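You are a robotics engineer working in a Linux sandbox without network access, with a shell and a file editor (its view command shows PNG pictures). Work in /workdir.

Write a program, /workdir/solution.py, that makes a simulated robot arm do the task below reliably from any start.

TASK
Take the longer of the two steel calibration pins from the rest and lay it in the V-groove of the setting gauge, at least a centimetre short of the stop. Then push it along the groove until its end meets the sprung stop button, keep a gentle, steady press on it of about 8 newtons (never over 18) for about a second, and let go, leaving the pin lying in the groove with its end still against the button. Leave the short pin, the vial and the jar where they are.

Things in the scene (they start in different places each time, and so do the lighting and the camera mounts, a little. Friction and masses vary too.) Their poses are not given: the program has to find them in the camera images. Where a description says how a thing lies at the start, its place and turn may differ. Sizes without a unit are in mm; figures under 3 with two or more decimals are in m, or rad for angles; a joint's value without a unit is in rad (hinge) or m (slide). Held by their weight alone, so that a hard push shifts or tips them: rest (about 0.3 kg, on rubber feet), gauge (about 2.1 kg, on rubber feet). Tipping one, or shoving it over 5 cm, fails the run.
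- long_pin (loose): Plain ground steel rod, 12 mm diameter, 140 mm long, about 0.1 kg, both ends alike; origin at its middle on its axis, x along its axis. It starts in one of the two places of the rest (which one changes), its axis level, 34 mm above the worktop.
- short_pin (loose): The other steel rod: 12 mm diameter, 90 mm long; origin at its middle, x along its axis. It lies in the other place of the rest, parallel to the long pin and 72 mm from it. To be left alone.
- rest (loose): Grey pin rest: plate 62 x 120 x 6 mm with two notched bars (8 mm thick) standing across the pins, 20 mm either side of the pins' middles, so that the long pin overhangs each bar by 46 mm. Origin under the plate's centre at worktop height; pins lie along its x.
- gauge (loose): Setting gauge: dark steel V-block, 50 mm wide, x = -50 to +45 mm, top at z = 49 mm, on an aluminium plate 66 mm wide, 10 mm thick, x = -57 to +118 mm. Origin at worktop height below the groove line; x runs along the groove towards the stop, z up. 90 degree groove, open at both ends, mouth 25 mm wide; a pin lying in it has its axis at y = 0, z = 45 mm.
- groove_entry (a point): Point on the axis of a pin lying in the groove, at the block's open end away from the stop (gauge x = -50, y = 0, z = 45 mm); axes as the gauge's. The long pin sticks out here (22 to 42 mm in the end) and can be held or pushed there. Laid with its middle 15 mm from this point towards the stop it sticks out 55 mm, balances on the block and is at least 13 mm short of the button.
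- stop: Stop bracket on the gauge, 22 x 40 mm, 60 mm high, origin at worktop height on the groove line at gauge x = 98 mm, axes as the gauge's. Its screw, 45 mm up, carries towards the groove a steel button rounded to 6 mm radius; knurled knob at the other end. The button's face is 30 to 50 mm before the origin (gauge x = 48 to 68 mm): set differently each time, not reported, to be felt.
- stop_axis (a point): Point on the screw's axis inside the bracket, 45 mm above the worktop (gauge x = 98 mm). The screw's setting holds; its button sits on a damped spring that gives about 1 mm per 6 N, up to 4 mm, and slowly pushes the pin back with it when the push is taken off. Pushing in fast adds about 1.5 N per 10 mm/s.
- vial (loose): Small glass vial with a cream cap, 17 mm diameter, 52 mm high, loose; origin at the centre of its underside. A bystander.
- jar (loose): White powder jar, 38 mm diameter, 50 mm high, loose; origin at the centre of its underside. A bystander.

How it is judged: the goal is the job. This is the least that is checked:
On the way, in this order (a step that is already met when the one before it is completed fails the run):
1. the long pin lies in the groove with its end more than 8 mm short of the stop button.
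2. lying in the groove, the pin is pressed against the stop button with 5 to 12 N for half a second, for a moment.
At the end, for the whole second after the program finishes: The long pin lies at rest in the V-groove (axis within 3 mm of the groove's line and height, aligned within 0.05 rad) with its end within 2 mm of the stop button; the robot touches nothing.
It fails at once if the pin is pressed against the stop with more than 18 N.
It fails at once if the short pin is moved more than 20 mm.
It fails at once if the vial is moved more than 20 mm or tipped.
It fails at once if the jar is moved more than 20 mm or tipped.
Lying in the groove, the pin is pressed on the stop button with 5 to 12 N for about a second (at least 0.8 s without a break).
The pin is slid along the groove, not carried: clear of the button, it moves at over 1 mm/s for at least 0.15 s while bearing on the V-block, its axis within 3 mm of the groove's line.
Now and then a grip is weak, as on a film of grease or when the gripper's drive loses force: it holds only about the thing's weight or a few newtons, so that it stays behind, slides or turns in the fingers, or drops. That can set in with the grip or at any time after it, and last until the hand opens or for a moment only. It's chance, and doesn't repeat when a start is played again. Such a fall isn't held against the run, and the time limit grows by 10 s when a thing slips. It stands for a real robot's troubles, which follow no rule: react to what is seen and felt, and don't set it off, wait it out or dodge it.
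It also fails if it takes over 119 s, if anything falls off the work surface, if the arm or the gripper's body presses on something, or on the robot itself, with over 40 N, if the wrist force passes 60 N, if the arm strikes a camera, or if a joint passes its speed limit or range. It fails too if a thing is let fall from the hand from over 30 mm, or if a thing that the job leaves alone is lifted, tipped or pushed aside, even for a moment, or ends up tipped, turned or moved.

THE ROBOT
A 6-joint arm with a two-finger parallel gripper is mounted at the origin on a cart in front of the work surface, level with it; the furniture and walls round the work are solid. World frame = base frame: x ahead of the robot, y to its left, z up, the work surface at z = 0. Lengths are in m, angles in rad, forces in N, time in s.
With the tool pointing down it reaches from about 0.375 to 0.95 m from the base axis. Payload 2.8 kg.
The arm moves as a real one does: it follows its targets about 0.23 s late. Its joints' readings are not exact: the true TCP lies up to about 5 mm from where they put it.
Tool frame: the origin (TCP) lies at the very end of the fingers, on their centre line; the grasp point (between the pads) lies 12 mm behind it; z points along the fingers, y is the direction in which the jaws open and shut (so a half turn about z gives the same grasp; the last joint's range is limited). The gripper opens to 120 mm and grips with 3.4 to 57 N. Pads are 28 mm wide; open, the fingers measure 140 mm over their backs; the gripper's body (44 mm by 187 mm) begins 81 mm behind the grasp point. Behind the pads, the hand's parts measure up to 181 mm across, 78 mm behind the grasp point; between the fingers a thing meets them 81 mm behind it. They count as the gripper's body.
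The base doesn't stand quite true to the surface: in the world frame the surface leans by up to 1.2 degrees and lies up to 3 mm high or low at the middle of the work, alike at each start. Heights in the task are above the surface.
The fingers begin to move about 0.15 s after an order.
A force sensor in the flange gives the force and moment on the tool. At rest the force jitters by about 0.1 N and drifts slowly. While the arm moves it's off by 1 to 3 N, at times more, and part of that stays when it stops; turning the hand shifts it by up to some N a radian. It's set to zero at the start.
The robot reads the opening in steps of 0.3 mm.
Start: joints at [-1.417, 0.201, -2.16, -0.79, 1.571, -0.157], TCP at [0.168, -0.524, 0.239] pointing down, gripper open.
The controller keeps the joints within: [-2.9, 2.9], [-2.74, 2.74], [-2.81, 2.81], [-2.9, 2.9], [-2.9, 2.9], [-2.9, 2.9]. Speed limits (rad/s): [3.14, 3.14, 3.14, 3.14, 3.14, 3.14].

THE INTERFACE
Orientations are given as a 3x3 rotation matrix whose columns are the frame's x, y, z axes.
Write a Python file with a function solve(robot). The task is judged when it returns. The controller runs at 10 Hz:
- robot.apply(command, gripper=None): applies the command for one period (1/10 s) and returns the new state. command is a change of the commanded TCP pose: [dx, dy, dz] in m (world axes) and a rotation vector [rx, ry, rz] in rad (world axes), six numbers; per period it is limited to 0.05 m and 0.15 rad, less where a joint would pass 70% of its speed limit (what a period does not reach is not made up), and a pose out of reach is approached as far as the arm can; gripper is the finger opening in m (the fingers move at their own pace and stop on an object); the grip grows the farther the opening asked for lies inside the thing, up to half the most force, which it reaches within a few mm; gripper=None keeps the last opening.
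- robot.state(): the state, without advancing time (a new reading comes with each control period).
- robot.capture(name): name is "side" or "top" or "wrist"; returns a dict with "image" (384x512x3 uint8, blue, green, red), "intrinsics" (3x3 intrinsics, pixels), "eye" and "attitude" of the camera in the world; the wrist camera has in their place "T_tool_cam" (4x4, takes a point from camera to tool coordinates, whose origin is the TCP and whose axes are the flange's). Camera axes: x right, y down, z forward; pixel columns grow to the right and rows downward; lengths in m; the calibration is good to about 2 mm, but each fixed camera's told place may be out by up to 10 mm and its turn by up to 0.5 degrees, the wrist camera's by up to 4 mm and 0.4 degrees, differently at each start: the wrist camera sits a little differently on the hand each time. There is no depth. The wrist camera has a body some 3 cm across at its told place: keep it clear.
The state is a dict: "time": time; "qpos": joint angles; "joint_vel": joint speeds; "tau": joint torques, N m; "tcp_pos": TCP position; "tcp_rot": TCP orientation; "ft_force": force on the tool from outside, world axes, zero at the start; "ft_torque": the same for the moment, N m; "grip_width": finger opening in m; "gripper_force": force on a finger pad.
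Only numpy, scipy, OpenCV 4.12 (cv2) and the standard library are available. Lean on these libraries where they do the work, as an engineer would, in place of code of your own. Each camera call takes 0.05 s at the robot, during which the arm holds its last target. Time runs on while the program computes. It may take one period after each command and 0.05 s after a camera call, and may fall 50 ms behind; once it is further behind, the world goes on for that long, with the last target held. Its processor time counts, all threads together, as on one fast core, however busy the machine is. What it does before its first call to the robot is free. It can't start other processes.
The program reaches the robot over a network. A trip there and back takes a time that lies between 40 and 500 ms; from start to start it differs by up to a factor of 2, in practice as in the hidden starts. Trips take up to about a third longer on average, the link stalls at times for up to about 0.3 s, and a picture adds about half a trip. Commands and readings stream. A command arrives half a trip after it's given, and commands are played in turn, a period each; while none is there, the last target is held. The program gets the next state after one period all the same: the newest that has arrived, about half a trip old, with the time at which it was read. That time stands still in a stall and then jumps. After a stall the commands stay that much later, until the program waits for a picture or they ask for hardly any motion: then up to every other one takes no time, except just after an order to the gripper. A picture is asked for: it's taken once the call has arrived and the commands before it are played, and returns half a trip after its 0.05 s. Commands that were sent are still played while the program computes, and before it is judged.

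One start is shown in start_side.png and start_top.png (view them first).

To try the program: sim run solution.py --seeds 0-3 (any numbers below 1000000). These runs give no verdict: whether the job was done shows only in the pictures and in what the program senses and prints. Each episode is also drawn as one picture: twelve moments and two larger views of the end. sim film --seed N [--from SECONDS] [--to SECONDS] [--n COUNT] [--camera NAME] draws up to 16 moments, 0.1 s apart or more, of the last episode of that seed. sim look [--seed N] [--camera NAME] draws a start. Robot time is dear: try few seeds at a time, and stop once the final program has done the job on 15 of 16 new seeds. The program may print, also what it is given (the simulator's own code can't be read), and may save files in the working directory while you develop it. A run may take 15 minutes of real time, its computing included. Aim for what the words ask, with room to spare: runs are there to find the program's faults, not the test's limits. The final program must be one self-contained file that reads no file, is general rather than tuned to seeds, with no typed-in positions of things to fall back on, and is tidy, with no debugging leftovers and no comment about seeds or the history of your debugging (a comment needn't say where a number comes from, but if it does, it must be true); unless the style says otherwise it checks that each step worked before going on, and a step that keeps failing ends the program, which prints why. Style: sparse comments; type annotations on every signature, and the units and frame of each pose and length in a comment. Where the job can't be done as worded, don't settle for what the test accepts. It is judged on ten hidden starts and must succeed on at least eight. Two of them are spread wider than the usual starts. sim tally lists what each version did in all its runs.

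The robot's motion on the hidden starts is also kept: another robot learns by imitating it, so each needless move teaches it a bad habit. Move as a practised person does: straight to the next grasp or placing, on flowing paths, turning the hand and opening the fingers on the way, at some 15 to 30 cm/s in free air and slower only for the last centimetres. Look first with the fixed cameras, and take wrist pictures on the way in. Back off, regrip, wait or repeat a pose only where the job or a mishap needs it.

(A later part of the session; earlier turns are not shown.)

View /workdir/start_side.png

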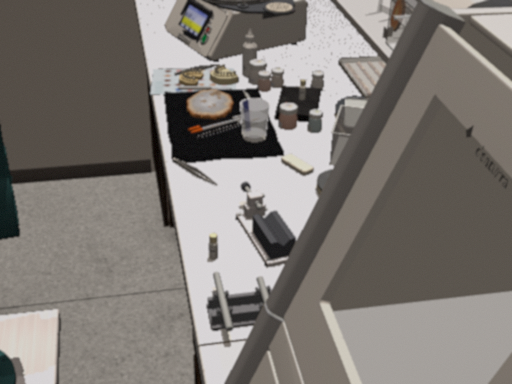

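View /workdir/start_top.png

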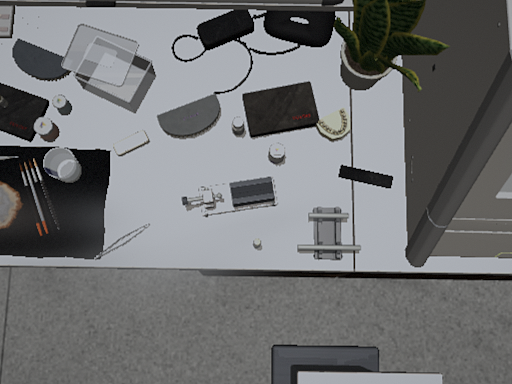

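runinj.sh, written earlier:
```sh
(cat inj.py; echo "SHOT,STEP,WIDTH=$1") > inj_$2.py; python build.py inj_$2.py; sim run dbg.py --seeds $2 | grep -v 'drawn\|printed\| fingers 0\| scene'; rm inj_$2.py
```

```bash
cd /workdir && wc -l vis.py sc.py job.py && cat vis.py sc.py
```

```bash
cd /workdir && cat job.py; cat build.py hook.py t4.py runinj.sh; cat inject*.py
```

```text
  300 vis.py
  259 sc.py
  535 job.py
 1094 total
from __future__ import annotations

from copy import copy
from dataclasses import dataclass
from functools import cached_property
from itertools import product
from typing import Any, Callable, Optional

import cv2
import numpy as np
from scipy.interpolate import BPoly
from scipy.ndimage import gaussian_filter1d, uniform_filter1d
from scipy.optimize import least_squares
from scipy.spatial.transform import Rotation

cv2.setNumThreads(1)

Array = np.ndarray
# Eye position -> visible edge segments (n, 2, 3); both in the model's frame, m.
Model = Callable[[Array], Array]
UP = np.array([0.0, 0.0, 1.0])

# Sizes in m; heights are above the worktop.
RADIUS = 0.006
LONG, SHORT = 0.140, 0.090
PIN_SPACING = 0.072
REST_AXIS_Z, GROOVE_AXIS_Z = 0.034, 0.045
ENTRY_X, BLOCK_END_X = -0.050, 0.045  # gauge frame
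BUTTON_MIN_X, BUTTON_MAX_X = 0.048, 0.068  # gauge frame


# ---------------------------------------------------------------- geometry

def heading(yaw: float) -> Array:
    return np.array([np.cos(yaw), np.sin(yaw), 0.0])


def wrap(angle: float) -> float:
    return (angle + np.pi) % (2 * np.pi) - np.pi


@dataclass
class Pose:
    pos: Array  # m, world
    yaw: float  # rad, x axis about world z
    pitch: float = 0.0  # rad, x axis above the horizontal

    @cached_property
    def rot(self) -> Array:
        return Rotation.from_euler("ZY", [self.yaw, -self.pitch]).as_matrix()

    def at(self, x: float, y: float = 0.0, z: float = 0.0) -> Array:
        """World position of a point given in this frame, m."""
        return self.pos + self.rot @ [x, y, z]

    def moved(self, x: float, y: float = 0.0, z: float = 0.0) -> Pose:
        """This pose shifted along its own axes, m."""
        return Pose(self.at(x, y, z), self.yaw, self.pitch)

    def local(self, point: Array) -> Array:
        """Position in this frame of a world point, m."""
        return (point - self.pos) @ self.rot


# ------------------------------------------------------------- edge models

def chain(points: Any) -> Array:
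    points = np.asarray(points, float)
    return np.stack([points[:-1], points[1:]], axis=1)


def rod_edges(eye: Array, length: float, radius: float = RADIUS) -> Array:
    """Outline and upper end rims of a chamfered rod along x, centred on the origin."""
    toward = eye * [0, 1, 1] / np.hypot(eye[1], eye[2])
    side = np.cross([1.0, 0, 0], toward)
    half = np.array([length / 2, 0, 0])
    edges = [chain([s * radius * side - 0.97 * half, s * radius * side + 0.97 * half]) for s in (-1, 1)]
    arc = np.array([np.sin(a) * side + np.cos(a) * toward for a in np.linspace(-0.9, 0.9, 5)])
    for s in (-1, 1):
        # An end that faces the eye shows its far rim as the outline.
        rim = -arc if s * eye[0] > length / 2 else arc
        edges.append(chain(s * (half - [0.0002, 0, 0]) + rim * (radius - 0.0005)))
    return np.concatenate(edges)


def pin_model(eye: Array) -> Array:
    return rod_edges(eye, LONG)


def pin_ends(eye: Array) -> Array:
    return pin_model(eye)[2:]


def shifted(model: Model, offset: Any) -> Model:
    """The model in a frame in which its origin lies at offset (m)."""
    return lambda eye: model(eye - offset) + offset


def pair_model(side: float) -> Model:
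    """Both pins in the long pin's frame, the short one towards side * y."""
    short = shifted(lambda eye: rod_edges(eye, SHORT), np.array([0, side * PIN_SPACING, 0]))
    return lambda eye: np.concatenate([pin_model(eye), short(eye)])


def rest_model(side: float) -> Model:
    """Both pins and the rest's plate in the long pin's frame."""
    corners = [(-1, -1), (1, -1), (1, 1), (-1, 1), (-1, -1)]
    plate = chain([(a * 0.031, side * PIN_SPACING / 2 + b * 0.060, 0.006 - REST_AXIS_Z) for a, b in corners])
    return lambda eye: np.concatenate([pair_model(side)(eye), plate])


def block_model(eye: Array) -> Array:
    """The V-block in the gauge's frame."""
    top, foot, half = 0.049, 0.010, 0.025
    profile = [(-half, top), (-0.0125, top), (0, top - 0.0125), (0.0125, top), (half, top)]
    edges = []
    for s, x in ((-1, ENTRY_X), (1, BLOCK_END_X)):
        if s * (eye[0] - x) > 0:
            edges.append(chain([(x, -half, foot), (x, half, foot)]))
        else:
            edges.append(chain([(x, y, z) for y, z in profile]))
    for s in (-1, 1):
        z = foot if s * eye[1] > half else top
        edges.append(chain([(ENTRY_X, s * half, z), (BLOCK_END_X, s * half, z)]))
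    return np.concatenate(edges)


def gauge_model(eye: Array) -> Array:
    """Block, plate, bracket top and screw in the gauge's frame."""
    plate = chain([(0.045, -0.033, 0.01), (0.118, -0.033, 0.01), (0.118, 0.033, 0.01), (0.045, 0.033, 0.01)])
    bracket = chain([(0.087, -0.013, 0.06), (0.109, -0.013, 0.06), (0.109, 0.013, 0.06),
                     (0.087, 0.013, 0.06), (0.087, -0.013, 0.06)])
    screw = [chain([(0.111, y, GROOVE_AXIS_Z), (0.130, y, GROOVE_AXIS_Z)]) for y in (-0.004, 0.004)]
    return np.concatenate([block_model(eye), plate, bracket, *screw])


def disc_model(radius: float) -> Model:
    rim = chain([radius * heading(a) for a in np.linspace(0, 2 * np.pi, 17)])
    return lambda eye: rim


def finger_model(opening: float) -> Model:
    """Outline of the fingertips in the tool frame."""
    y = opening / 2
    right = np.array([[(0.007, y + 0.00035, 0), (-0.013, y + 0.00035, 0)],
                      [(0.0122, y + 0.003, 0), (0.0122, y + 0.007, 0)],
                      [(0.0122, y + 0.0088, -0.002), (0.0122, y + 0.0102, -0.030)]])
    return lambda eye: np.concatenate([right, right * [1, -1, 1]])


def sample(edges: Array, step: float) -> tuple[Array, Array]:
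    """Points about step m apart along the edges, and their unit tangents."""
    span = edges[:, 1] - edges[:, 0]
    length = np.linalg.norm(span, axis=1)
    counts = np.maximum(1, np.round(length / step)).astype(int)
    index = np.repeat(np.arange(len(edges)), counts)
    share = np.concatenate([(np.arange(n) + 0.5) / n for n in counts])
    return edges[index, 0] + share[:, None] * span[index], (span / length[:, None])[index]


# ------------------------------------------------------------------ vision

class View:
    """A picture with its camera's position (m) and orientation in the world."""

    def __init__(self, image: Array, intrinsics: Array, eye: Array, rot: Array) -> None:
        self.image = image.astype(np.float32)
        self.intrinsics, self.eye, self.rot = intrinsics, eye, rot
        self.covered = np.ones(image.shape[:2], np.uint8)  # the border, and what the fingers hide
        self.covered[3:-3, 3:-3] = 0

    def seen_from(self, frame: Pose) -> View:
        """The same picture with the camera's pose given in frame."""
        view = copy(self)
        view.eye, view.rot = frame.local(self.eye), frame.rot.T @ self.rot
        return view

    def project(self, points: Array) -> Array:
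        rays = (points - self.eye) @ self.rot @ self.intrinsics.T
        return rays[..., :2] / rays[..., 2:]

    def shows(self, pixels: Array) -> Array:
        index = np.clip(np.round(pixels), 0, np.array(self.covered.shape[::-1]) - 1).astype(int)
        return self.covered[index[..., 1], index[..., 0]] == 0

    def colours(self, pixels: Array) -> Array:
        return cv2.remap(self.image, pixels.astype(np.float32), None, cv2.INTER_LINEAR,
                         borderMode=cv2.BORDER_REPLICATE)

    def search(self, model: Model, centre: Array, reach: Any, yaws: Array, cell: float,
               count: int = 1, pitch: float = 0.0) -> list[tuple[float, Pose]]:
        """Best scoring poses within reach (m, world x and y) of centre, on a grid of cell m."""
        shapes = []
        for yaw in yaws:
            pose = Pose(centre, yaw, pitch)
            points, tangents = sample(model(pose.local(self.eye)), cell)
            # Edges are carried along their sight lines into the search plane.
            rays = np.stack([points, points + 1e-4 * tangents]) @ pose.rot.T + centre - self.eye
            flat = (self.eye + rays * (centre[2] - self.eye[2]) / rays[..., 2:] - centre)[..., :2]
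            along = flat[1] - flat[0]
            shapes.append((np.round(flat[0] / cell).astype(int), 2 * np.arctan2(along[:, 1], along[:, 0])))
        pad = max(np.abs(cells).max() for cells, _ in shapes)
        half = np.ceil(np.broadcast_to(reach, 2) / cell).astype(int)
        gx, gy = np.meshgrid(*(np.arange(-h - pad, h + pad + 1) * cell for h in half), indexing="ij")
        pixels = self.project(centre + np.stack([gx, gy, 0 * gx], axis=-1))
        plane = cv2.GaussianBlur(np.log(self.colours(pixels) + 30), (0, 0), 0.7)
        dx, dy = (cv2.Sobel(plane, -1, a, 1 - a, scale=1 / 8) for a in (0, 1))
        # Doubled-angle edge direction: blind to polarity, and weak edges count nearly as strong ones.
        power = (dx * dx + dy * dy).mean(2) + 0.015 ** 2
        field = np.dstack([(dy * dy - dx * dx).mean(2) / power, -2 * (dx * dy).mean(2) / power])
        field[~self.shows(pixels)] = 0
        scores = []
        for cells, angle in shapes:
            low, high = cells.min(0), cells.max(0)
            template = np.zeros((*(high - low + 1), 2), np.float32)
            np.add.at(template, tuple((cells - low).T), np.c_[np.cos(angle), np.sin(angle)] / len(cells))
            start, stop = pad + low, pad + high + 2 * half + 1
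            scores.append(cv2.matchTemplate(field[start[0]:stop[0], start[1]:stop[1]], template, cv2.TM_CCORR))
        best, turn = np.max(scores, axis=0), np.argmax(scores, axis=0)
        found = []
        for _ in range(count):
            i, j = np.unravel_index(best.argmax(), best.shape)
            pos = centre + np.array([i - half[0], j - half[1], 0]) * cell
            found.append((float(best[i, j]), Pose(pos, float(yaws[turn[i, j]]), pitch)))
            cv2.circle(best, (int(j), int(i)), 3, -1.0, -1)
        return found

    def outline(self, model: Model, pose: Pose) -> tuple[Array, Array, Array]:
        """The model's uncovered edge points (m, model frame), their pixels, and the edges' image normals."""
        step = 1.5 * np.linalg.norm(pose.pos - self.eye) / self.intrinsics[0, 0]
        points, tangents = sample(model(pose.local(self.eye)), step)
        rot = pose.rot
        pixels = self.project(pose.pos + points @ rot.T)
        along = self.project(pose.pos + (points + 1e-4 * tangents) @ rot.T) - pixels
        normals = along[:, ::-1] * [-1, 1] / np.linalg.norm(along, axis=1, keepdims=True)
        seen = self.shows(pixels)
        return points[seen], pixels[seen], normals[seen]

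    def contrast(self, model: Model, pose: Pose) -> float:
        """How much of the model's outline lies on edges that run its way."""
        _, pixels, normals = self.outline(model, pose)
        if not len(pixels):
            return 0.0
        across, along = (np.linalg.norm(self.colours((pixels + d)[None]) - self.colours((pixels - d)[None]), axis=2)
                         for d in (normals, normals[:, ::-1] * [-1, 1]))
        return float(((across - along) / (across + along + 25)).sum() / (len(pixels) + 10))

    def edge_offsets(self, pixels: Array, normals: Array, reach: float) -> tuple[Array, Array]:
        """Distance in pixels along each normal to the most likely edge, and whether there is one."""
        steps = np.arange(-reach - 1, reach + 1.01, 0.5)
        lines = pixels[:, None] + steps[:, None] * normals[:, None]
        along = normals[:, None, ::-1] * [-1, 1]
        profile = np.mean([self.colours(lines + k * along) for k in (-1, 0, 1)], axis=0)
        slope = np.linalg.norm(profile[:, 2:] - profile[:, :-2], axis=2)
        left, mid, right = slope[:, :-2], slope[:, 1:-1], slope[:, 2:]
        steps = steps[2:-2]
        peaks = (mid >= left) & (mid > right) & (mid > 4)
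        merit = peaks * np.sqrt(mid) * np.exp(-0.5 * (steps / reach) ** 2)
        pick = np.arange(len(pixels)), merit.argmax(1)
        fine = (left - right)[pick] / np.minimum((left - 2 * mid + right)[pick], -1e-6)
        return steps[pick[1]] + 0.25 * np.clip(fine, -1, 1), peaks[pick]


def fit(views: list[View], model: Model, pose: Pose, slack: Any,
        ranges: tuple[float, ...] = (3, 2, 1.5)) -> tuple[float, Pose]:
    """Fits the model to nearby edges; returns the share of its outline that was found, and the pose.

    slack: how far x, y, z (m, the views' frame), yaw and pitch (rad) are expected to move.
    ranges: search distance of each round, pixels.
    """
    start = np.r_[pose.pos, pose.yaw, pose.pitch]

    def changed(change: Array) -> Pose:
        values = start + change * slack
        return Pose(values[:3], values[3], values[4])

    def errors(change: Array, matches: list[tuple[View, Array, Array, Array]]) -> Array:
        trial = changed(change)
        return np.concatenate([((view.project(trial.pos + points @ trial.rot.T) - targets) * normals).sum(1)
                               for view, points, targets, normals in matches])

    def misfit(change: Array, matches: list[tuple[View, Array, Array, Array]], reach: float) -> Array:
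        # Stray edges count for little; the expected slack counts in full.
        error = errors(change, matches)
        return np.r_[error / np.sqrt(1 + (error / (0.4 * reach)) ** 2), change]

    shift, support = np.zeros(5), 0.0
    for reach in ranges:
        matches, total = [], 0
        for view in views:
            points, pixels, normals = view.outline(model, changed(shift))
            if len(points) >= 4:
                offsets, clear = view.edge_offsets(pixels, normals, reach)
                matches.append((view, points[clear], (pixels + offsets[:, None] * normals)[clear], normals[clear]))
                total += len(points)
        if not matches:
            return 0.0, pose
        shift = least_squares(misfit, shift, args=(matches, reach), max_nfev=8).x
        support = float((np.abs(errors(shift, matches)) < 0.8).sum() / total)
    return support, changed(shift)
from vis import *

# ------------------------------------------------------------------- scene

# Part of the bench that is searched: centre and half sizes, m, world.
BENCH_CENTRE, BENCH_REACH = np.array([0.56, 0.27, 0.0]), (0.21, 0.30)
VIAL_RADIUS, VIAL_TOP, JAR_RADIUS, JAR_TOP = 0.0085, 0.052, 0.019, 0.050
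KNOB_RADIUS, KNOB_BEHIND_BUTTON = 0.009, 0.0834  # m; from the button's face to the knob's middle


class Failure(Exception):
    """The job cannot go on."""


class Mishap(Exception):
    """A step went wrong; the pin has to be found again."""


def can_model(radius: float, height: float) -> Model:
    """The lid's rim and the near side of the foot, in the frame of the lid's centre."""
    def model(eye: Array) -> Array:
        near = np.arctan2(eye[1], eye[0]) + np.linspace(-1.2, 1.2, 7)
        foot = chain([radius * heading(a) - height * UP for a in near])
        return np.concatenate([disc_model(radius)(eye), foot])
    return model


def ring_colours(view: View, centre: Array, radii: Any) -> Array:
    """Log colours (n, 3) on level circles of the given radii (m) about a world point."""
    angles = np.arange(0, 2 * np.pi, 0.4)
    circle = np.c_[np.cos(angles), np.sin(angles), 0 * angles]
    return np.log(view.colours(view.project(centre + np.multiply.outer(radii, circle))) + 10).reshape(-1, 3)


def yellowness(colours: Array) -> Array:
    return colours @ [-1.0, 0.5, 0.5]


def find_vials(view: View, taken: Callable[[Array], bool]) -> list[Array]:
    """World positions (m) of the few spots that look most like the vial's cream cap."""
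    bench = np.percentile(ring_colours(view, BENCH_CENTRE, (0.05, 0.1, 0.15)).mean(1), 70)

    def merit(score: float, pos: Array) -> float:
        cap, around = ring_colours(view, pos, (0.002, 0.005)), ring_colours(view, pos, (0.020, 0.028))
        cream = np.median(yellowness(cap)) - np.median(yellowness(around))
        dim = bench - np.percentile(cap.mean(1), 20)
        clutter = bench - np.percentile(around.mean(1), 60)
        body = np.median(cap.mean(1)) - np.percentile(ring_colours(view, pos, (0.0095,)).mean(1), 15)
        return (score + 5 * min(cream, 0.1) + min(body, 0.35) - 1.5 * max(dim - 0.3, 0) - max(clutter - 0.4, 0)
                - 2 * max(np.ptp(np.percentile(cap.mean(1), (10, 90))) - 0.12, 0))

    model = can_model(VIAL_RADIUS, VIAL_TOP)
    found = view.search(model, BENCH_CENTRE + VIAL_TOP * UP, BENCH_REACH, [0.0], 0.0015, 400)
    ranked = sorted(((merit(score, p.pos), p.pos) for score, p in found if not taken(p.pos)), key=lambda f: -f[0])
    spots: list[Array] = []
    for value, pos in ranked:
        if value > ranked[0][0] - 0.17 and all(np.linalg.norm(pos - spot) > 0.02 for spot in spots):
            spots.append(pos)
    return [fit([view], model, Pose(spot, 0.0), [0.0015, 0.0015, 0, 0, 0], (1.5, 1))[1].pos for spot in spots[:3]]


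def find_jar(view: View, taken: Callable[[Array], bool]) -> Array:
    """World position (m) of the white lid with its coloured mark."""
    def merit(found: tuple[float, Pose]) -> float:
        score, pose = found
        mark, lid = ring_colours(view, pose.pos, (0.002, 0.004)), ring_colours(view, pose.pos, (0.010, 0.014))
        around = ring_colours(view, pose.pos, (0.030, 0.040))
        dim = np.percentile(around.mean(1), 70) - np.percentile(lid.mean(1), 15)
        tint = abs(np.median(yellowness(lid)) - np.median(yellowness(around)))
        return (score + 2 * min(np.ptp(yellowness(mark)), 0.1) - max(dim - 0.05, 0)
                - 2 * max(tint - 0.08, 0) - taken(pose.pos))

    model = can_model(JAR_RADIUS, JAR_TOP)
    return max(view.search(model, BENCH_CENTRE + JAR_TOP * UP, BENCH_REACH, [0.0], 0.0015, 40), key=merit)[1].pos


def guess_button(view: View, gauge: Pose) -> Optional[float]:
    """Gauge x (m) of the button's face, from the dark knob on the same screw; None if unclear."""
    step = 0.00025
    xs = np.arange(0.112, 0.172, step)
    eye = gauge.local(view.eye)
    line = np.array([[(x, y, GROOVE_AXIS_Z + 0.004) for x in xs] for y in (-0.0015, 0, 0.0015)])
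    profile = view.colours(view.project(gauge.pos + line @ gauge.rot.T)).mean((0, 2))
    middle = uniform_filter1d(profile, 40)[40:-40].argmin() + 40
    slope = gaussian_filter1d(profile, 3, order=1)
    near = middle - 38 + slope[middle - 38:middle - 8].argmin()
    far = middle + 8 + slope[middle + 8:middle + 38].argmax()
    # The far outline is the knob's top rim, which stands above the sampled line.
    lean = (KNOB_RADIUS - 0.004) * max(xs[far] - eye[0], 0) / eye[2]
    face = (xs[near] + xs[far] - lean) / 2 - KNOB_BEHIND_BUTTON
    clear = 0.009 < xs[far] - lean - xs[near] < 0.0155 and min(-slope[near], slope[far]) > 1.5
    if not clear or not BUTTON_MIN_X - 0.003 < face < BUTTON_MAX_X + 0.003:
        return None
    return float(np.clip(face, BUTTON_MIN_X, BUTTON_MAX_X))


def sheen(view: View, pin: Pose, half_length: float) -> float:
    """How much brighter a pin's crest is than the lines just beside it; a shadow scores below zero."""
    xs = np.linspace(-half_length, half_length, 15)
    lines = np.array([[pin.at(x, y, z) for x in xs] for y, z in ((0, RADIUS), (-0.0075, 0), (0.0075, 0))])
    crest, left, right = np.log(view.colours(view.project(lines)).mean(2) + 10)
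    return float(np.clip(crest - (left + right) / 2, -0.3, 0.3).mean())


def roundness(view: View, pin: Pose) -> float:
    """Scores the shading of a rod: brighter along its middle than just inside either side."""
    points, pixels, normals = view.outline(lambda eye: pin_model(eye)[:2], pin)
    if not len(points):
        return 0.0
    middles = view.project(pin.pos + (points * [1, 0, 0]) @ pin.rot.T)
    lines = np.array([middles, middles + 0.85 * (pixels - middles)])
    middle, side = np.log(view.colours(lines).mean(2) + 10)
    return float(2 * np.clip(middle - side, -0.15, 0.15).mean())


def find_pins(view: View, guesses: list[tuple[float, Array]], reach: Any, yaws: Array, cell: float,
              slack: Any) -> tuple[float, float, Pose]:
    """The score, the short pin's side and the long pin's pose; guesses are sides with world positions (m)."""
    options = []
    for side, centre in guesses:
        model = rest_model(side)
        for score, pin in view.search(model, centre, reach, yaws, cell, 3):
            pin = fit([view], model, pin, slack)[1]
            shine = (sheen(view, pin, 0.042) + sheen(view, pin.moved(0, side * PIN_SPACING), 0.042)) / 2
            options.append((score + view.contrast(model, pin) + shine, score, side, pin))
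    return max(options, key=lambda option: option[0])[1:]


def slide_to_ends(view: View, pin: Pose, reach: float) -> Pose:
    """Shifts the pin along its axis, by up to reach m, to where its ends are seen."""
    shifts = np.arange(-reach, reach + 1e-6, 0.0005)
    return pin.moved(max(shifts, key=lambda x: view.contrast(pin_ends, pin.moved(x)) - 0.05 * abs(x) / reach))


def darkness(view: View, gauge: Pose) -> float:
    """How much darker the picture is just inside the block's outline than just outside."""
    _, pixels, normals = view.outline(block_model, gauge)
    if not len(pixels):
        return 0.0
    outward = normals * np.sign(((pixels - view.project(gauge.at(0, 0, 0.04))) * normals).sum(1))[:, None]
    outside, inside = np.log(view.colours(np.array([pixels + 1.5 * outward, pixels - 1.5 * outward])).mean(2) + 10)
    return float((outside - inside).mean())


def find_block(view: View, gauge: Pose, reach: float) -> tuple[float, Pose]:
    """The share of the block's outline found and the gauge's pose, sought within reach (m) of a guess."""
    options = []
    for _, pose in view.search(block_model, gauge.pos, reach, gauge.yaw + np.arange(-0.06, 0.061, 0.015), 0.0015, 3):
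        for axis in np.eye(3)[[1, 0]]:
            trials = [pose.moved(*axis * shift) for shift in np.arange(-0.006, 0.0061, 0.00075)]
            pose = max(trials, key=lambda trial: darkness(view, trial))
        options.append(fit([view], block_model, pose, [0.002, 0.002, 0.003, 0.02, 0]))
    return max(options, key=lambda option: darkness(view, option[1]))


@dataclass
class Scene:
    gauge: Pose  # origin as in the task
    rest: Pose  # origin as in the task; x points roughly the way of the gauge's
    side: float  # the short pin lies towards side * y of the rest
    cans: list[tuple[Array, float]]  # lid position in the gauge's frame and radius of each bystander, m
    button: Optional[float]  # gauge x of the button's face as judged by eye, m

    def place(self, side: float) -> Pose:
        """A pin's pose in one of the rest's two places."""
        return self.rest.moved(0, side * PIN_SPACING / 2, REST_AXIS_Z)

    def solids(self) -> list[tuple[Pose, Array, float]]:
        """What the fingers must miss: the middle of its top, its level half sizes and a rounding radius, m."""
        parts = [(self.gauge.moved(0.0305, 0, 0.010), (0.0875, 0.033), 0.0),
                 (self.gauge.moved(-0.0025, 0, 0.049), (0.0475, 0.025), 0.0),
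                 (self.gauge.moved(0.104, 0, 0.060), (0.056, 0.020), 0.0),
                 (self.rest.moved(0, 0, 0.006), (0.031, 0.060), 0.0)]
        return [(top, np.array(half), radius) for top, half, radius in parts] + self.low_solids() + self.tall_solids()

    def low_solids(self) -> list[tuple[Pose, Array, float]]:
        bars = [(self.rest.moved(x, 0, 0.038), np.array([0.004, 0.060]), 0.0) for x in (-0.02, 0.02)]
        return [*bars, (self.place(self.side).moved(0, 0, RADIUS), np.array([SHORT / 2 + 0.004, RADIUS]), 0.0)]

    def tall_solids(self) -> list[tuple[Pose, Array, float]]:
        return [(self.gauge.moved(*pos), np.zeros(2), radius) for pos, radius in self.cans]


def clearance(points: Array, solids: list[tuple[Pose, Array, float]]) -> float:
    """Least distance (m) from world points to the solids; zero or less inside one."""
    distances = []
    for top, half, radius in solids:
        local = top.local(points)
        beside = np.linalg.norm(np.maximum(np.abs(local[:, :2]) - half, 0), axis=1) - radius
        distances.append(np.maximum(beside, local[:, 2]).min())
    return float(min(distances))


def patch(frame: Pose, xs: tuple[float, float], half_width: float) -> Array:
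    """World points (m) that fill a rectangle in the frame's x-y plane."""
    grid = np.meshgrid(np.linspace(*xs, 25), np.linspace(-half_width, half_width, 15), [0.0])
    return frame.pos + np.stack(grid, axis=-1).reshape(-1, 3) @ frame.rot.T


def read_scene(view: View) -> Scene:
    """Finds everything in the top camera's picture."""
    slack = [0.005, 0.005, 0, 0.05, 0]
    turns = np.pi / 2 + np.arange(-1.4, 1.41, 0.07)
    score, gauge = view.search(gauge_model, BENCH_CENTRE, BENCH_REACH, turns, 0.003)[0]
    if score < 0.4:
        raise Failure("the gauge is not to be seen")
    gauge = fit([view], gauge_model, gauge, slack, (2, 1.5))[1]

    guesses = [(side, BENCH_CENTRE + REST_AXIS_Z * UP) for side in (-1.0, 1.0)]
    score, side, pin = find_pins(view, guesses, BENCH_REACH, turns, 0.003, slack)
    if score < 0.3:
        raise Failure("the rest with its two pins is not to be seen")
    rest = pin.moved(0, side * PIN_SPACING / 2, -REST_AXIS_Z)

    def taken(point: Array) -> bool:
        on_gauge = np.all(np.abs(gauge.local(point)[:2] - [0.05, 0]) < [0.115, 0.035])
        return bool(on_gauge or np.all(np.abs(rest.local(point)[:2]) < [0.062, 0.062]))

    cans = [(find_jar(view, taken), JAR_RADIUS)] + [(pos, VIAL_RADIUS) for pos in find_vials(view, taken)]
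    return Scene(gauge, rest, side, [(gauge.local(pos), radius) for pos, radius in cans], guess_button(view, gauge))


def find_loose_pin(views: list[View], scene: Scene, near: Array, reach: float) -> Optional[Pose]:
    """The long pin, lying or leaning anywhere within reach (m) of a world point, from two pictures."""
    ground = (scene.gauge.pos[2] + scene.rest.pos[2]) / 2
    lies = [(height, 0.0) for height in (RADIUS, REST_AXIS_Z, GROOVE_AXIS_Z + 0.004)]
    lies += [(RADIUS + LONG / 2 * np.sin(pitch), pitch) for pitch in (0.12, 0.26, 0.42)]
    short = scene.place(scene.side)

    def possible(pin: Pose) -> bool:
        axis = np.array([pin.at(x) for x in np.linspace(-LONG / 2, LONG / 2, 15)])
        x, y, z = scene.gauge.local(axis).T
        in_block = (x > ENTRY_X) & (x < BLOCK_END_X) & (abs(y) < 0.028) & (z < np.minimum(0.040 + abs(y), 0.051))
        on_short = np.linalg.norm(short.local(axis)[:, 1:], axis=1) < 0.008
        return axis[:, 2].min() > ground + 0.001 and in_block.sum() < 2 and on_short.sum() < 8

    def merit(pin: Pose) -> float:
        return float(np.mean([view.contrast(pin_model, pin) + view.contrast(pin_ends, pin) + roundness(view, pin)
                              for view in views]))

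    guesses = []
    for number, (height, pitch) in enumerate(lies):
        view = views[number % 2]
        yaws = np.arange(0, 2 * np.pi if pitch else np.pi, 0.04)
        for _, pin in view.search(pin_model, np.r_[near[:2], ground + height], reach, yaws, 0.002, 10, pitch):
            if possible(pin) and view.shows(view.project(pin.pos)):
                guesses.append((view, pin))
    options = []
    for view, pin in guesses:
        pin = fit([view], pin_model, slide_to_ends(view, pin, 0.012), [0.002, 0.002, 0, 0.02, 0], (2.5,))[1]
        sight = (pin.pos - view.eye) / (pin.pos - view.eye)[2]
        trials = [Pose(pin.pos + rise * sight, pin.yaw, pin.pitch) for rise in np.arange(-0.012, 0.0121, 0.003)]
        pin = max(trials, key=lambda trial: sum(other.contrast(pin_model, trial) for other in views))
        support, pin = fit(views, pin_model, pin, [0.003, 0.003, 0.004, 0.02, 0.08], (2.5, 1.5))
        if possible(pin):
            options.append((support + merit(pin), pin))
    options.sort(key=lambda option: -option[0])
    dbg('loose',*[x for o in options[:1]+[o for o in options if np.linalg.norm(o[1].pos-options[0][1].pos)>.015][:2] for x in o],view=views[0],items=[(pin_model,o[1]) for o in options[:1]])
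    return options[0][1] if options and options[0][0] > 0.95 else None
```

```text
from sc import *

# --------------------------------------------------------------------- arm

PERIOD = 0.1  # s
START_POS, START_YAW = np.array([0.1683, -0.5237, 0.2386]), -1.26  # commanded TCP at the start: m, rad, world
FINGER_HALF_WIDTH, FINGER_THICKNESS = 0.014, 0.0095  # m, along tool x and y


class Arm:
    """Poses of the hand have the TCP as origin, the tool's x axis, and z up the fingers."""

    def __init__(self, robot: Any) -> None:
        self.robot = robot
        self.state = robot.state()
        self.target = Pose(START_POS, START_YAW)  # commanded TCP
        self.camera_error: Optional[Array] = None  # m, tool frame

    @property
    def tcp(self) -> Pose:
        """The measured TCP."""
        x = self.state["tcp_rot"][:, 0]
        yaw = self.target.yaw + wrap(np.arctan2(x[1], x[0]) - self.target.yaw)
        return Pose(self.state["tcp_pos"], yaw, np.arcsin(x[2]))

    def step(self, pose: Pose, opening: Optional[float] = None) -> None:
        turn = Rotation.from_matrix(pose.rot @ self.target.rot.T).as_rotvec()
        self.state = self.robot.apply(np.r_[pose.pos - self.target.pos, turn], opening)
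        self.target = pose

    def hold(self, periods: int, opening: Optional[float] = None) -> None:
        for _ in range(periods):
            self.step(self.target, opening)

    def move(self, goal: Pose, via: Any = (), speed: float = 0.25, opening: Optional[float] = None,
             braking: float = 0.35, stop: Optional[Callable[[], bool]] = None) -> bool:
        """Flows to goal along the Bezier curve with inner control points via (m, world).

        speed is in m/s and braking in m/s^2. Returns False if stop cut the move short.
        """
        start = self.target
        curve = BPoly(np.array([start.pos, *via, goal.pos])[:, None], [0, 1])
        u = np.linspace(0, 1, 400)
        points = curve(u)
        # The hand turns in the middle of the way; a radian of turn counts as 0.22 m of path.
        turned = np.outer(u * u * (3 - 2 * u), [goal.yaw - start.yaw, goal.pitch - start.pitch])
        lengths = np.maximum(np.linalg.norm(np.diff(points, axis=0), axis=1),
                             0.22 * np.linalg.norm(np.diff(turned, axis=0), axis=1)) + 1e-9
        middles = np.cumsum(lengths) - lengths / 2
        speeds = np.minimum(speed, np.sqrt(2 * np.minimum(0.6 * middles, braking * (lengths.sum() - middles))))
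        times = np.r_[0, np.cumsum(lengths / speeds)]
        for t in np.linspace(0, times[-1], int(times[-1] / PERIOD) + 2)[1:]:
            *pos, yaw, pitch = (np.interp(t, times, column) for column in np.c_[points, turned].T)
            self.step(Pose(np.array(pos), start.yaw + yaw, start.pitch + pitch), opening)
            if stop is not None and stop():
                return False
        return True

    def close(self) -> None:
        """Shuts the fingers and returns when they have stopped."""
        for _ in range(20):
            self.hold(1, 0.0)
            if self.state["gripper_force"] > 1 or self.state["grip_width"] < 0.008:
                return

    def look(self, settle: int = 5) -> View:
        """A wrist picture. The first one also locates the camera from the fingertips it shows."""
        self.hold(settle)
        shot = self.robot.capture("wrist")
        self.state = self.robot.state()
        image, intrinsics, mount = shot["image"], shot["intrinsics"], shot["T_tool_cam"]
        opening = self.state["grip_width"]
        in_tool = View(image, intrinsics, mount[:3, 3], mount[:3, :3])
        if self.camera_error is None:
            support, tips = fit([in_tool], finger_model(opening), Pose(np.zeros(3), 0.0),
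                                           [0.003, 0.003, 0.003, 0, 0], (10, 6, 3, 1.5))
            dbg('fingers',support,tips.pos*1e3)
            self.camera_error = tips.pos if support > 0.4 else np.zeros(3)
        in_tool.eye = in_tool.eye - self.camera_error
        rot = self.state["tcp_rot"]
        view = View(image, intrinsics, self.state["tcp_pos"] + rot @ in_tool.eye, rot @ in_tool.rot)
        for side in (-1, 1):
            corners = [(x, side * (opening / 2 + y), z) for x in (-0.014, 0.0125) for y in (0, 0.0105)
                       for z in (0, -0.09)]
            hull = cv2.convexHull(np.round(in_tool.project(np.array(corners))).astype(np.int32))
            cv2.fillConvexPoly(view.covered, hull, 1)
        view.covered[-28:] = 1
        return view


# --------------------------------------------------------------------- job

GAP, TIGHT_GAP = 0.0145, 0.0125  # m left between the laid pin and the button
CARRY_Z = 0.082  # m, height of the carried pin's axis above the worktop
OPEN_TO_PICK, OPEN_TO_RELEASE = 0.027, 0.018  # m
SHALLOW, DEEP = 0.0045, 0.012  # m from the pin's axis down to the fingertips
MAX_DROOP = 0.3  # rad; a pin that hangs less steeply is levelled by the groove as it is laid
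PRESS = 8.0  # N
BUTTON_STIFFNESS, ARM_STIFFNESS = 5500.0, 3800.0  # N/m
FINGER_LEAD = 0.013  # m along tool x from the TCP to the side of the fingertips that pushes
SENSOR_LEVER = 0.19  # m from the force sensor down to the fingertips
ATTEMPTS, LAST_ATTEMPT_TIME = 5, 95.0  # s


@dataclass
class Grip:
    from_tail: float  # m from the pin's near end to the middle of the pads
    depth: float  # m from the pin's axis down to the fingertips
    droop: float = 0.0  # rad by which the pin's far end hangs


@dataclass
class Push:
    """Where the fingers meet the pin."""

    depth: float  # m from the pin's axis down to the fingertips
    overlap: float  # m of pin between the pads; negative: the room between the shut fingers and its end
    aside: float = 0.0  # m along gauge y, away from a bystander
    over_top: bool = False  # the open fingers have no room to pass back beside the pin

    @property
    def holding(self) -> bool:
        return self.overlap > 0


class Job:
    def __init__(self, robot: Any) -> None:
        shot = robot.capture("top")
        self.scene = read_scene(View(shot["image"], shot["intrinsics"], shot["eye"], shot["attitude"]))
        self.arm = Arm(robot)
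        self.laid = False  # the pin has been seen in the groove, well short of the button
        dbg('scene',self.scene.gauge,self.scene.rest,self.scene.side,self.scene.button)

    def run(self) -> None:
        pin = self.reach_rest()
        for attempt in range(ATTEMPTS):
            try:
                if attempt:
                    pin = self.find_pin()
                if not self.ready_to_push(pin):
                    self.laid = False
                    pin = self.lay(self.pick(pin))
                self.check_result(self.push(pin))
                return
            except Mishap as mishap:
                print(f"Mishap: {mishap}.")
                if self.arm.state["time"] > LAST_ATTEMPT_TIME:
                    break
        self.arm.hold(4, OPEN_TO_RELEASE)
        self.arm.move(Pose(self.arm.target.pos + 0.05 * UP, self.arm.target.yaw))
        raise Failure("the job kept going wrong")

    # ---- finding the pin

    def reach_rest(self) -> Pose:
        """Swings over to the rest and measures the long pin from close by."""
        arm, scene = self.arm, self.scene
        hover = scene.place(-scene.side).moved(-0.035, 0, 0.055)
        # The curve keeps in front of the tall machine to the right of the work.
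        via = [(0.29, -0.33, 0.28), (0.40, -0.16, 0.31), (0.38, -0.02, 0.32), (0.39, 0.10, 0.29),
               hover.pos + 0.12 * UP]
        arm.move(hover, via, speed=0.28, opening=0.07)
        view = arm.look()
        guesses = [(side, scene.place(-side).pos) for side in (-1.0, 1.0)]
        slack = [0.003, 0.003, 0.004, 0.03, 0]
        yaws = scene.rest.yaw + np.arange(-0.08, 0.081, 0.02)
        _, scene.side, pin = find_pins(view, guesses, 0.033, yaws, 0.0015, slack)
        rest = pin.moved(0, scene.side * PIN_SPACING / 2, -REST_AXIS_Z)
        pin = fit([view], pair_model(scene.side), pin, slack)[1]
        support, pin = fit([view], pin_model, slide_to_ends(view, pin, 0.010), [0.002, 0.002, 0.0005, 0.01, 0],
                           (2, 1.5))
        dbg('pin',support,pin,scene.side,(rest.pos-scene.rest.pos)*1e3,view=view,items=[(pin_model,pin)])
        if support < 0.4:
            raise Failure("the long pin is not where the top camera showed it")
        scene.gauge = Pose(scene.gauge.pos + (rest.pos - scene.rest.pos) * [1, 1, 0], scene.gauge.yaw)
        scene.rest = rest
        return pin

    def find_pin(self) -> Pose:
        """Looks for the pin from two places above, then measures it from close by."""
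        arm, scene = self.arm, self.scene
        between = (scene.gauge.pos + scene.rest.pos) / 2
        for near, height, reach in ((arm.target.at(0.04), 0.16, 0.15), (between, 0.27, 0.27)):
            views = []
            x, y = np.clip(near[0], 0.46, 0.68), max(near[1], 0.10)
            for offset in (-0.04, 0.04):
                lookout = Pose(np.array([x + offset, y, height]), scene.gauge.yaw)
                if arm.target.pos[2] < 0.06:
                    arm.move(Pose(arm.target.pos + 0.04 * UP, arm.target.yaw, arm.target.pitch), braking=2.0)
                arm.move(lookout, [np.r_[arm.target.pos[:2], height]], opening=0.12)
                views.append(arm.look())
            pin = find_loose_pin(views, scene, near, reach)
            if pin is not None:
                break
        else:
            raise Failure("the pin is nowhere to be seen")
        self.measure_gauge(views[1], 0.015)
        if self.groove_offset(pin) is not None:
            return pin if np.cos(pin.yaw - scene.gauge.yaw) > 0 else Pose(pin.pos, pin.yaw + np.pi)
        pin = self.choose_grip(pin)[0]
        hover = Pose(np.r_[pin.at(-0.03)[:2], max(pin.pos[2] + 0.06, 0.085)], pin.yaw)
        arm.move(hover, opening=0.07)
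        views.append(arm.look())
        pin = fit(views[2:], pin_model, slide_to_ends(views[2], pin, 0.006), [0.003, 0.003, 0, 0.02, 0], (6, 3))[1]
        support, pin = fit(views, pin_model, pin, [0.002, 0.002, 0.003, 0.02, 0.04])
        pin = fit(views[2:], pin_model, pin, [0.002, 0.002, 0.0005, 0.02, 0])[1]
        dbg('found',support,pin,view=views[2],items=[(pin_model,pin)])
        if support < 0.35:
            raise Mishap("what looked like the pin is something else")
        return pin

    def measure_gauge(self, view: View, reach: float) -> bool:
        """Corrects the gauge's pose, thought to be within reach m, if the picture shows the block well."""
        support, seen = find_block(view, self.scene.gauge, reach)
        dbg('gauge',support,seen,self.scene.gauge.local(seen.pos)*1e3,darkness(view,seen),view=view,items=[(block_model,seen)])
        good = support > 0.65 and view.shows(view.project(seen.at(ENTRY_X + 0.015, 0.025, 0.049)))
        if good:
            self.scene.gauge = seen
        return bool(good)

    def groove_offset(self, pin: Pose) -> Optional[float]:
        """How far (m) the pin sticks out of the groove's entry; None unless it lies in the groove."""
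        ends = self.scene.gauge.local(np.array([pin.at(-LONG / 2), pin.at(LONG / 2)]))
        if np.abs(ends[:, 1]).max() > 0.003 or np.abs(ends[:, 2] - GROOVE_AXIS_Z).max() > 0.006:
            return None
        return float(ENTRY_X - ends[:, 0].min())

    def final_stick_out(self) -> float:
        """The length (m) of pin beyond the entry once it meets the button, at the most."""
        return LONG - ((self.scene.button or BUTTON_MIN_X) - ENTRY_X)

    def ready_to_push(self, pin: Pose) -> bool:
        stick_out = self.groove_offset(pin)
        return stick_out is not None and (self.laid or stick_out > self.final_stick_out() + 0.010)

    # ---- picking

    def stick_out(self, grip: Grip) -> float:
        """The length (m) of pin to leave beyond the entry when laying it."""
        roomy = self.final_stick_out() + GAP
        tail = patch(self.scene.gauge.moved(ENTRY_X, 0, GROOVE_AXIS_Z), (-roomy, 0), RADIUS)
        gap = GAP if clearance(tail, self.scene.tall_solids()) > 0.004 else TIGHT_GAP
        return max(self.final_stick_out() + gap, grip.from_tail + FINGER_HALF_WIDTH + 0.003)

    def behind_entry(self, length: float, depth: float) -> Array:
        """World points (m) that opened fingertips, depth below the pin's axis, sweep behind the groove."""
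        frame = self.scene.gauge.moved(ENTRY_X, 0, GROOVE_AXIS_Z - depth)
        return patch(frame, (-length, 0), OPEN_TO_RELEASE / 2 + FINGER_THICKNESS)

    def choose_grip(self, pin: Pose) -> tuple[Pose, Grip]:
        """The pin's pose with the end to be gripped at -x, and a grip there that leaves the fingers room."""
        scene = self.scene
        bearing = np.arctan2(pin.pos[1], pin.pos[0])
        ways = [Pose(pin.pos, bearing + wrap(pin.yaw + turn - bearing), pin.pitch * np.cos(turn))
                for turn in (0, np.pi)]
        ways = sorted((way for way in ways if abs(way.yaw - bearing) < 2.6),
                      key=lambda way: abs(way.yaw - scene.gauge.yaw))
        underside = pin.pos[2] - LONG / 2 * abs(np.sin(pin.pitch)) - RADIUS
        on_bench = underside < scene.rest.pos[2] + 0.015
        options = []
        for way, from_tail, depth in product(ways, (0.023, 0.016, 0.032, 0.008), (DEEP, SHALLOW)):
            grip = Grip(from_tail, depth)
            tips = patch(way.moved(from_tail - LONG / 2, 0, -depth), (-FINGER_HALF_WIDTH, FINGER_HALF_WIDTH),
                         OPEN_TO_PICK / 2 + FINGER_THICKNESS)
            laying = self.behind_entry(self.stick_out(grip), depth)
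            if on_bench and tips[:, 2].min() < underside + 0.001:
                continue
            if depth == DEEP and clearance(laying, scene.low_solids()) < 0.005:
                continue
            options.append((min(clearance(tips, scene.solids()), 0.003), way, grip))
        room, way, grip = max(options, key=lambda option: option[0], default=(0.0, pin, None))
        if room <= 0:
            raise Failure("the pin lies where it cannot be gripped without knocking something")
        return way, grip

    def pick(self, pin: Pose) -> Grip:
        arm = self.arm
        pin, grip = self.choose_grip(pin)
        grasp = pin.moved(grip.from_tail - LONG / 2, 0, -grip.depth)
        dbg('grip',grip.from_tail,grip.depth)
        arm.move(grasp, [np.r_[grasp.pos[:2], (grasp.pos[2] + 2 * arm.target.pos[2]) / 3]],
                 opening=OPEN_TO_PICK, braking=0.15)
        arm.hold(2)
        arm.close()
        if not 0.009 < arm.state["grip_width"] < 0.014:
            arm.hold(4, OPEN_TO_PICK)
            raise Mishap("the fingers did not close on the pin")
        top = max(CARRY_Z - grip.depth, grasp.pos[2] + 0.03)
        arm.move(Pose(np.r_[grasp.pos[:2], top], grasp.yaw))
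        return self.check_grip(arm.look(0), grip, grasp)

    def grip_is_weak(self) -> bool:
        return self.arm.state["gripper_force"] < 10 or self.arm.state["grip_width"] < 0.009

    def seen_grip(self, view: View, grip: Grip) -> tuple[float, Grip]:
< truncated lines 296-315 >
...grip as it now is. A pin that is not safely held is set down, at put_back if given."""
        arm = self.arm
        if arm.state["grip_width"] < 0.009:
            arm.hold(1, OPEN_TO_PICK)
            raise Mishap("the pin slipped out of the fingers")
        support, seen = self.seen_grip(view, grip)
        if support > 0.4 and seen.droop < MAX_DROOP and not self.grip_is_weak():
            return Grip(seen.from_tail, self.seen_depth(view, seen), seen.droop)
        self.set_down(seen, put_back)
        raise Mishap("the pin turned in a weak grip and was set down")

    def set_down(self, grip: Grip, put_back: Optional[Pose]) -> None:
        """Lowers the pin to where it came from, or else on to what lies below, and lets go."""
        arm, scene = self.arm, self.scene
        if put_back is None:
            put_back = arm.target
            while put_back.pos[2] > scene.rest.pos[2] + 0.010:
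                lower = put_back.moved(0, 0, -0.002)
                tips = patch(lower, (-grip.from_tail, FINGER_HALF_WIDTH), OPEN_TO_RELEASE / 2 + FINGER_THICKNESS)
                body = patch(lower.moved(0, 0, grip.depth - RADIUS), (0, 0.04), RADIUS)
                if clearance(np.r_[tips, body], scene.solids()) < 0.004:
                    break
                put_back = lower
        else:
            put_back = put_back.moved(0, 0, 0.003)
        arm.move(put_back, speed=0.08, braking=0.1)
        arm.hold(2)
        arm.hold(4, OPEN_TO_RELEASE)

    # ---- laying

    def lay(self, grip: Grip) -> Pose:
        """Carries the pin to the groove and leaves it there; returns where it should now lie."""
        arm, scene = self.arm, self.scene
        tail_x = ENTRY_X - self.stick_out(grip)

        def above_seat(height: float) -> Pose:
            return scene.gauge.moved(tail_x + grip.from_tail, 0, GROOVE_AXIS_Z - grip.depth + height)

        while True:
            hang = (LONG - grip.from_tail) * np.sin(grip.droop)
            hover = above_seat(0.028 + hang)
            # Leaving along the pin's own line keeps its long end from passing over the short pin.
            ahead = min(0.5 * np.linalg.norm(hover.pos - arm.target.pos), arm.target.local(hover.pos)[0])
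            via = [arm.target.at(max(ahead, 0.0), 0, 0.015 + 1.5 * hang), hover.pos + 0.03 * UP]
            if arm.move(hover, via, stop=self.grip_is_weak):
                break
            grip = self.check_grip(arm.look(2), grip)
        view = arm.look()
        gauge_seen = self.measure_gauge(view, 0.02)
        if arm.state["grip_width"] < 0.009:
            arm.hold(1, OPEN_TO_PICK)
            raise Mishap("the pin slipped out of the fingers")
        if not gauge_seen:
            raise Failure("the groove is not where the top camera showed it")
        _, seen = self.seen_grip(view, grip)
        if seen.droop > 0.5:
            self.set_down(seen, None)
            raise Mishap("the pin swung down short of the groove and was set down")
        grip.depth = self.seen_depth(view, grip)
        arm.move(above_seat(0.001), [above_seat(0.015).pos], braking=0.07)
        arm.hold(2)
        arm.hold(3, OPEN_TO_RELEASE)
        return scene.gauge.moved(tail_x + LONG / 2, 0, GROOVE_AXIS_Z)

    # ---- pushing

    def choose_push(self, stick_out: float) -> Push:
        """Shut fingers push from behind; only if a bystander leaves no room do they hold the pin's end."""
        scene = self.scene
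        swept = stick_out + 0.004 + 2 * FINGER_HALF_WIDTH
        low = clearance(self.behind_entry(swept, DEEP), scene.low_solids()) < 0.008
        depth = 0.002 if low else 0.004
        if clearance(self.behind_entry(swept, depth), scene.tall_solids()) > 0.005:
            return Push(depth, -0.004)

        def room(aside: float) -> float:
            frame = scene.gauge.moved(ENTRY_X, aside, GROOVE_AXIS_Z - depth)
            path = patch(frame, (-swept, GAP + 0.003 - stick_out), FINGER_THICKNESS)
            return clearance(path, scene.tall_solids())

        aside = max(np.arange(-0.011, 0.0111, 0.001), key=lambda y: min(room(y), 0.006) - 0.01 * abs(y))
        if room(aside) > 0.002:
            return Push(depth, -0.005, aside, over_top=True)
        shortest = self.final_stick_out() if scene.button else LONG - (BUTTON_MAX_X - ENTRY_X)
        return Push(SHALLOW if low else 0.008, min(shortest - 0.0065, stick_out - 0.006))

    def push(self, pin: Pose) -> float:
        """Slides the laid pin against the button and presses; returns the gauge x (m) of the button as felt."""
        arm, scene, gauge = self.arm, self.scene, self.scene.gauge
        stick_out = ENTRY_X - gauge.local(pin.at(-LONG / 2))[0]
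        push = self.choose_push(stick_out)
        x = ENTRY_X - stick_out + push.overlap
        start = gauge.moved(x - FINGER_LEAD, push.aside, GROOVE_AXIS_Z - push.depth)
        if push.over_top:
            side = 0.008 * np.sign(push.aside)
            above = start.moved(0, side, 0.028)
            arm.move(above, [np.r_[arm.target.pos[:2], above.pos[2]]])
            arm.move(start, [start.at(0, side, 0.004)], opening=0.0, braking=0.1)
        else:
            rise = max(arm.target.pos[2] - start.pos[2], 0.0 if push.holding else 0.006)
            arm.move(start, [start.pos + rise * UP], opening=OPEN_TO_RELEASE)
            arm.hold(3)
        arm.hold(1, 0.0)
        try:
            seen = self.check_laid(arm.look(3), pin, push)
            self.laid = True
            # From the fingers' leading side to the pin's far end, m.
            ahead = arm.tcp.local(seen.at(LONG / 2))[0] - FINGER_LEAD if push.holding else LONG
            limit = (scene.button + 0.007 if scene.button else BUTTON_MAX_X + 0.004) - ahead
            if push.holding:
                limit = min(limit, ENTRY_X - 0.002)
                start = start.moved(0, 0, -0.0007)  # keeps the held pin bearing on the block
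            return x + ahead + self.press(start, (scene.button or BUTTON_MIN_X) - ahead - x, limit - x)
        finally:
            self.let_go()

    def check_laid(self, view: View, pin: Pose, push: Push) -> Pose:
        """The pin as seen in the groove, with the fingers ready to push."""
        slack = [0.002, 0.002, 0.0001, 0.02, 0]
        seen = fit([view], pin_model, pin, slack, (6, 3))[1]
        support, seen = fit([view], pin_model, slide_to_ends(view, seen, 0.010), slack, (2, 1.5))
        stick_out = self.groove_offset(seen)
        dbg('laid',push,support,pin.local(seen.pos)*1e3,stick_out,self.arm.state['grip_width'],view=view,items=[(pin_model,seen)])
        if support < 0.4 or stick_out is None:
            raise Mishap("the pin does not lie in the groove")
        if not self.laid and stick_out < self.final_stick_out() + 0.008:
            raise Mishap("the pin lies too close to the button")
        self.arm.close()
        if (self.arm.state["grip_width"] > 0.008) != push.holding:
            raise Mishap("the pin's end is not where it was left")
        return seen

    def press(self, start: Pose, expected: float, limit: float) -> float:
        """Advances until the button is felt, then keeps the press; returns where it was met.

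        expected, limit and the result are travels (m) from start along its x. The arm sticks when reversed,
        so the target only goes forward, and never so far ahead that the delay could make the press too hard.
        """
        arm = self.arm

        def reading() -> Array:
            """Travel, and the resisting force (N) by the sensor's force and by its steadier moment."""
            return np.array([start.local(arm.state["tcp_pos"])[0], -arm.state["ft_force"] @ start.rot[:, 0],
                             arm.state["ft_torque"] @ start.rot[:, 1] / SENSOR_LEVER])

        target, creep_from = 0.0, expected - 0.0025
        sliding = [reading()]
        while True:
            if target < creep_from:
                target += PERIOD * min(4.0 * (creep_from - target) + 0.003, 0.02)
            else:
                target += np.clip(sliding[-1][0] + 0.0022 - target, 0.00008, 0.0003)
            arm.step(start.moved(target))
            now = reading()
            zero = np.median(sliding[-7:-2] or sliding, axis=0) * [0, 1, 1]
            travel, force, by_moment = now - zero
            if by_moment > (1.3 if travel > creep_from - 0.002 else 4.0) and force > 0.6:
                break
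            if travel > limit:
                raise Mishap("the button was not felt")
            sliding.append(now)
        dbg('touch',(travel-by_moment/5500-expected)*1e3,force,by_moment,(target-travel)*1e3)

        forces: list[float] = []
        since = None
        for _ in range(80):
            travel, force, by_moment = reading() - zero
            force = (force + by_moment) / 2
            forces.append(force)
            if travel > limit:
                raise Mishap("the pin gave way instead of pressing the button")
            if force > 11.5:
                target -= 0.0003
            elif force < PRESS - 0.8:
                wanted = travel + (PRESS - force) / BUTTON_STIFFNESS + PRESS / ARM_STIFFNESS
                stuck = len(forces) > 3 and force - forces[-4] < 0.6
                target += np.clip(wanted - target, 0.00012 if stuck else 0.0, 0.0004)
            arm.step(start.moved(target))
            dbg('p',arm.state['time'],round((travel-expected)*1e3,2),round(force,1),round(by_moment,1),round((target-expected)*1e3,2),round(arm.state['ft_force'][2],1))
            if not 6.5 < force < 11.5:
                since = None
            elif since is None:
                since = arm.state["time"]
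            elif arm.state["time"] - since > 0.6:
                dbg('pressed',force,by_moment,(travel-expected)*1e3,len(forces))
                return travel - force / BUTTON_STIFFNESS
        raise Mishap("the press did not settle")

    def let_go(self) -> None:
        """Eases the press off along the groove, so that the pin is free before the hand rises."""
        arm = self.arm
        if arm.state["grip_width"] > 0.008:
            arm.move(arm.target.moved(-0.002), opening=OPEN_TO_RELEASE, braking=0.02)
        else:
            arm.move(arm.target.moved(-0.008), speed=0.018)

    def check_result(self, button: float) -> None:
        """Withdraws, and checks that the pin's end lies at the button, felt at gauge x = button m."""
        arm = self.arm
        start = arm.target
        arm.move(start.moved(0.045, 0, 0.085), [start.at(-0.003, 0, 0.03), start.at(-0.003, 0, 0.065)])
        view = arm.look(3)
        self.measure_gauge(view, 0.004)
        gauge = self.scene.gauge
        balls = [gauge.moved(x + RADIUS, 0, GROOVE_AXIS_Z) for x in button + np.arange(-0.004, 0.004, 0.0004)]
        ball = max(balls, key=lambda pose: view.contrast(disc_model(RADIUS), pose))
        pin = ball.moved(-RADIUS - LONG / 2)
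        support, seen = fit([view], pin_model, slide_to_ends(view, pin, 0.008), [0.001, 0.001, 0.0001, 0.01, 0],
                            (2, 1.5))
        dbg('final',support,'felt',button,'ball',gauge.local(ball.pos)[0]-RADIUS,'guess',self.scene.button,pin.local(seen.pos)*1e3,view=view,items=[(pin_model,seen),(disc_model(RADIUS),ball)])
        if support < 0.4 or self.groove_offset(seen) is None or pin.local(seen.pos)[0] < -0.002:
            raise Mishap("the pin did not stay against the button")


def solve(robot: Any) -> None:
    try:
        Job(robot).run()
        print("Done: the pin lies in the groove against the button.")
    except Failure as failure:
        print(f"Stopped: {failure}.")
import re,sys
src=open('vis.py').read()+'\n'+open('sc.py').read().replace('from vis import *\n','')+'\n'+open('job.py').read().replace('from sc import *\n','')
clean=''.join(l for l in src.splitlines(True) if not l.strip().startswith('dbg('))
open('solution.py','w').write(clean)
open('dbg.py','w').write(src+open('hook.py').read()+(open(sys.argv[1]).read() if len(sys.argv)>1 else ''))

import pickle,time as _t
np.set_printoptions(precision=1,suppress=True,linewidth=200)
LOG=[];PICS=[];RAW=[]
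def _f(x):
    if isinstance(x,Pose): return f"<{x.pos*1e3} {np.degrees(x.yaw):.1f} {np.degrees(x.pitch):.1f}>"
    if isinstance(x,(float,np.floating)): return f"{x:.4g}"
    return str(x)
def dbg(*a,view=None,items=()):
    if a[0]!='p' : print(f"[{LOG[-1][2]['time'] if LOG else 0:.1f}/{len(LOG)}]",*map(_f,a))
    RAW.append(' '.join(map(_f,a)))
    if view is not None:
        PICS.append((a[0],view.image.astype('uint8'),[view.outline(m,p)[1] for m,p in items],(view.intrinsics,view.eye,view.rot,view.covered),[(p.pos,p.yaw,p.pitch) for m,p in items]))
DEV_ATTEMPTS=2;AFTER=True
def after(r):
    p=r.state()['tcp_pos'].copy();g=np.array([.39,.08,.27])
    for i in range(10): r.r.apply(np.r_[(g-p)/10,0,0,0])
    for i in range(12): r.r.apply(np.r_[(np.array([.32,-.27,.28])-g)/12,0,0,-.06])
    for i in range(3): r.r.apply(np.zeros(6))
    r.capture('top')
class Rec:
    def __init__(s,r): s.r=r;s.shots=[]
    def state(s): return s.r.state()
    def capture(s,n):
        c=s.r.capture(n);s.shots.append((n,c,s.r.state(),len(LOG)));return c
    def apply(s,c,g=None):
        st=s.r.apply(c,g);LOG.append((np.array(c),g,st));return st
_solve=solve
def solve(robot):
    LOG.clear();PICS.clear();RAW.clear()
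    r=Rec(robot)
    global ATTEMPTS
    ATTEMPTS=DEV_ATTEMPTS
    try:
        _solve(r)
        if AFTER: after(r)
    finally:
        n=f'd/run_{_t.time_ns()%10**13//10**6}.pkl';print(n);pickle.dump((LOG,PICS,RAW,r.shots),open(n,'wb'))
from dev import *
import sc,re,sys
from sc import *
def dbg(*a,**k): print('    ',*[ps(x) if isinstance(x,Pose) else (round(x,2) if isinstance(x,float) else x) for x in a])
sc.dbg=dbg
ims=[]
for f in sorted(glob.glob('d/run_*')):
    LOG,PICS,RAW,shots=pickle.load(open(f,'rb'))
    L=[j for j,p in enumerate(PICS) if p[0]=='loose']
    if not L: continue
    c=shots[0][1];scene=read_scene(View(c['image'],c['intrinsics'],c['eye'],c['attitude']))
    scene.rest=Pose(*PICS[0][4][0]).moved(0,scene.side*.036,-.034)
    j=L[0];k=[i for i in range(j,len(PICS)) if PICS[i][0]=='gauge']
    if not k: continue
    scene.gauge=Pose(*PICS[k[0]][4][0]);V=[]
    for q in (j,k[0]):
        n,im,pts,(K,e,R,cov),P=PICS[q];v=View(im,K,e,R);v.covered=cov;V.append(v)
    near=(V[0].eye+V[1].eye)/2-.08*heading(scene.gauge.yaw)
    print(f,[r[:60] for r in RAW if r.startswith('loose')][0]);t=time.time();p=find_loose_pin(V,scene,near,.15);print('     t',round(time.time()-t,1))
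    ims.append(draw(V[0],[(pin_model,p)] if p else [],1))
mont(ims,4,'m2.png')
if p: mont([draw(v,[(pin_model,p)],5,(180,170,330,360)) for v in V[1:]]+[draw(V[0],[(pin_model,p)],5,(220,170,370,360))],2)
for v in V: print(v.contrast(pin_model,p),v.contrast(pin_ends,p),roundness(v,p))
(cat inj.py; echo "SHOT,STEP,WIDTH,DUR=$1") > inj_$2.py; python build.py inj_$2.py; sim run dbg.py --seeds $2 | grep -v 'drawn\|printed\| fingers 0\| scene'; rm inj_$2.py
cat: 'inject*.py': No such file or directory
```

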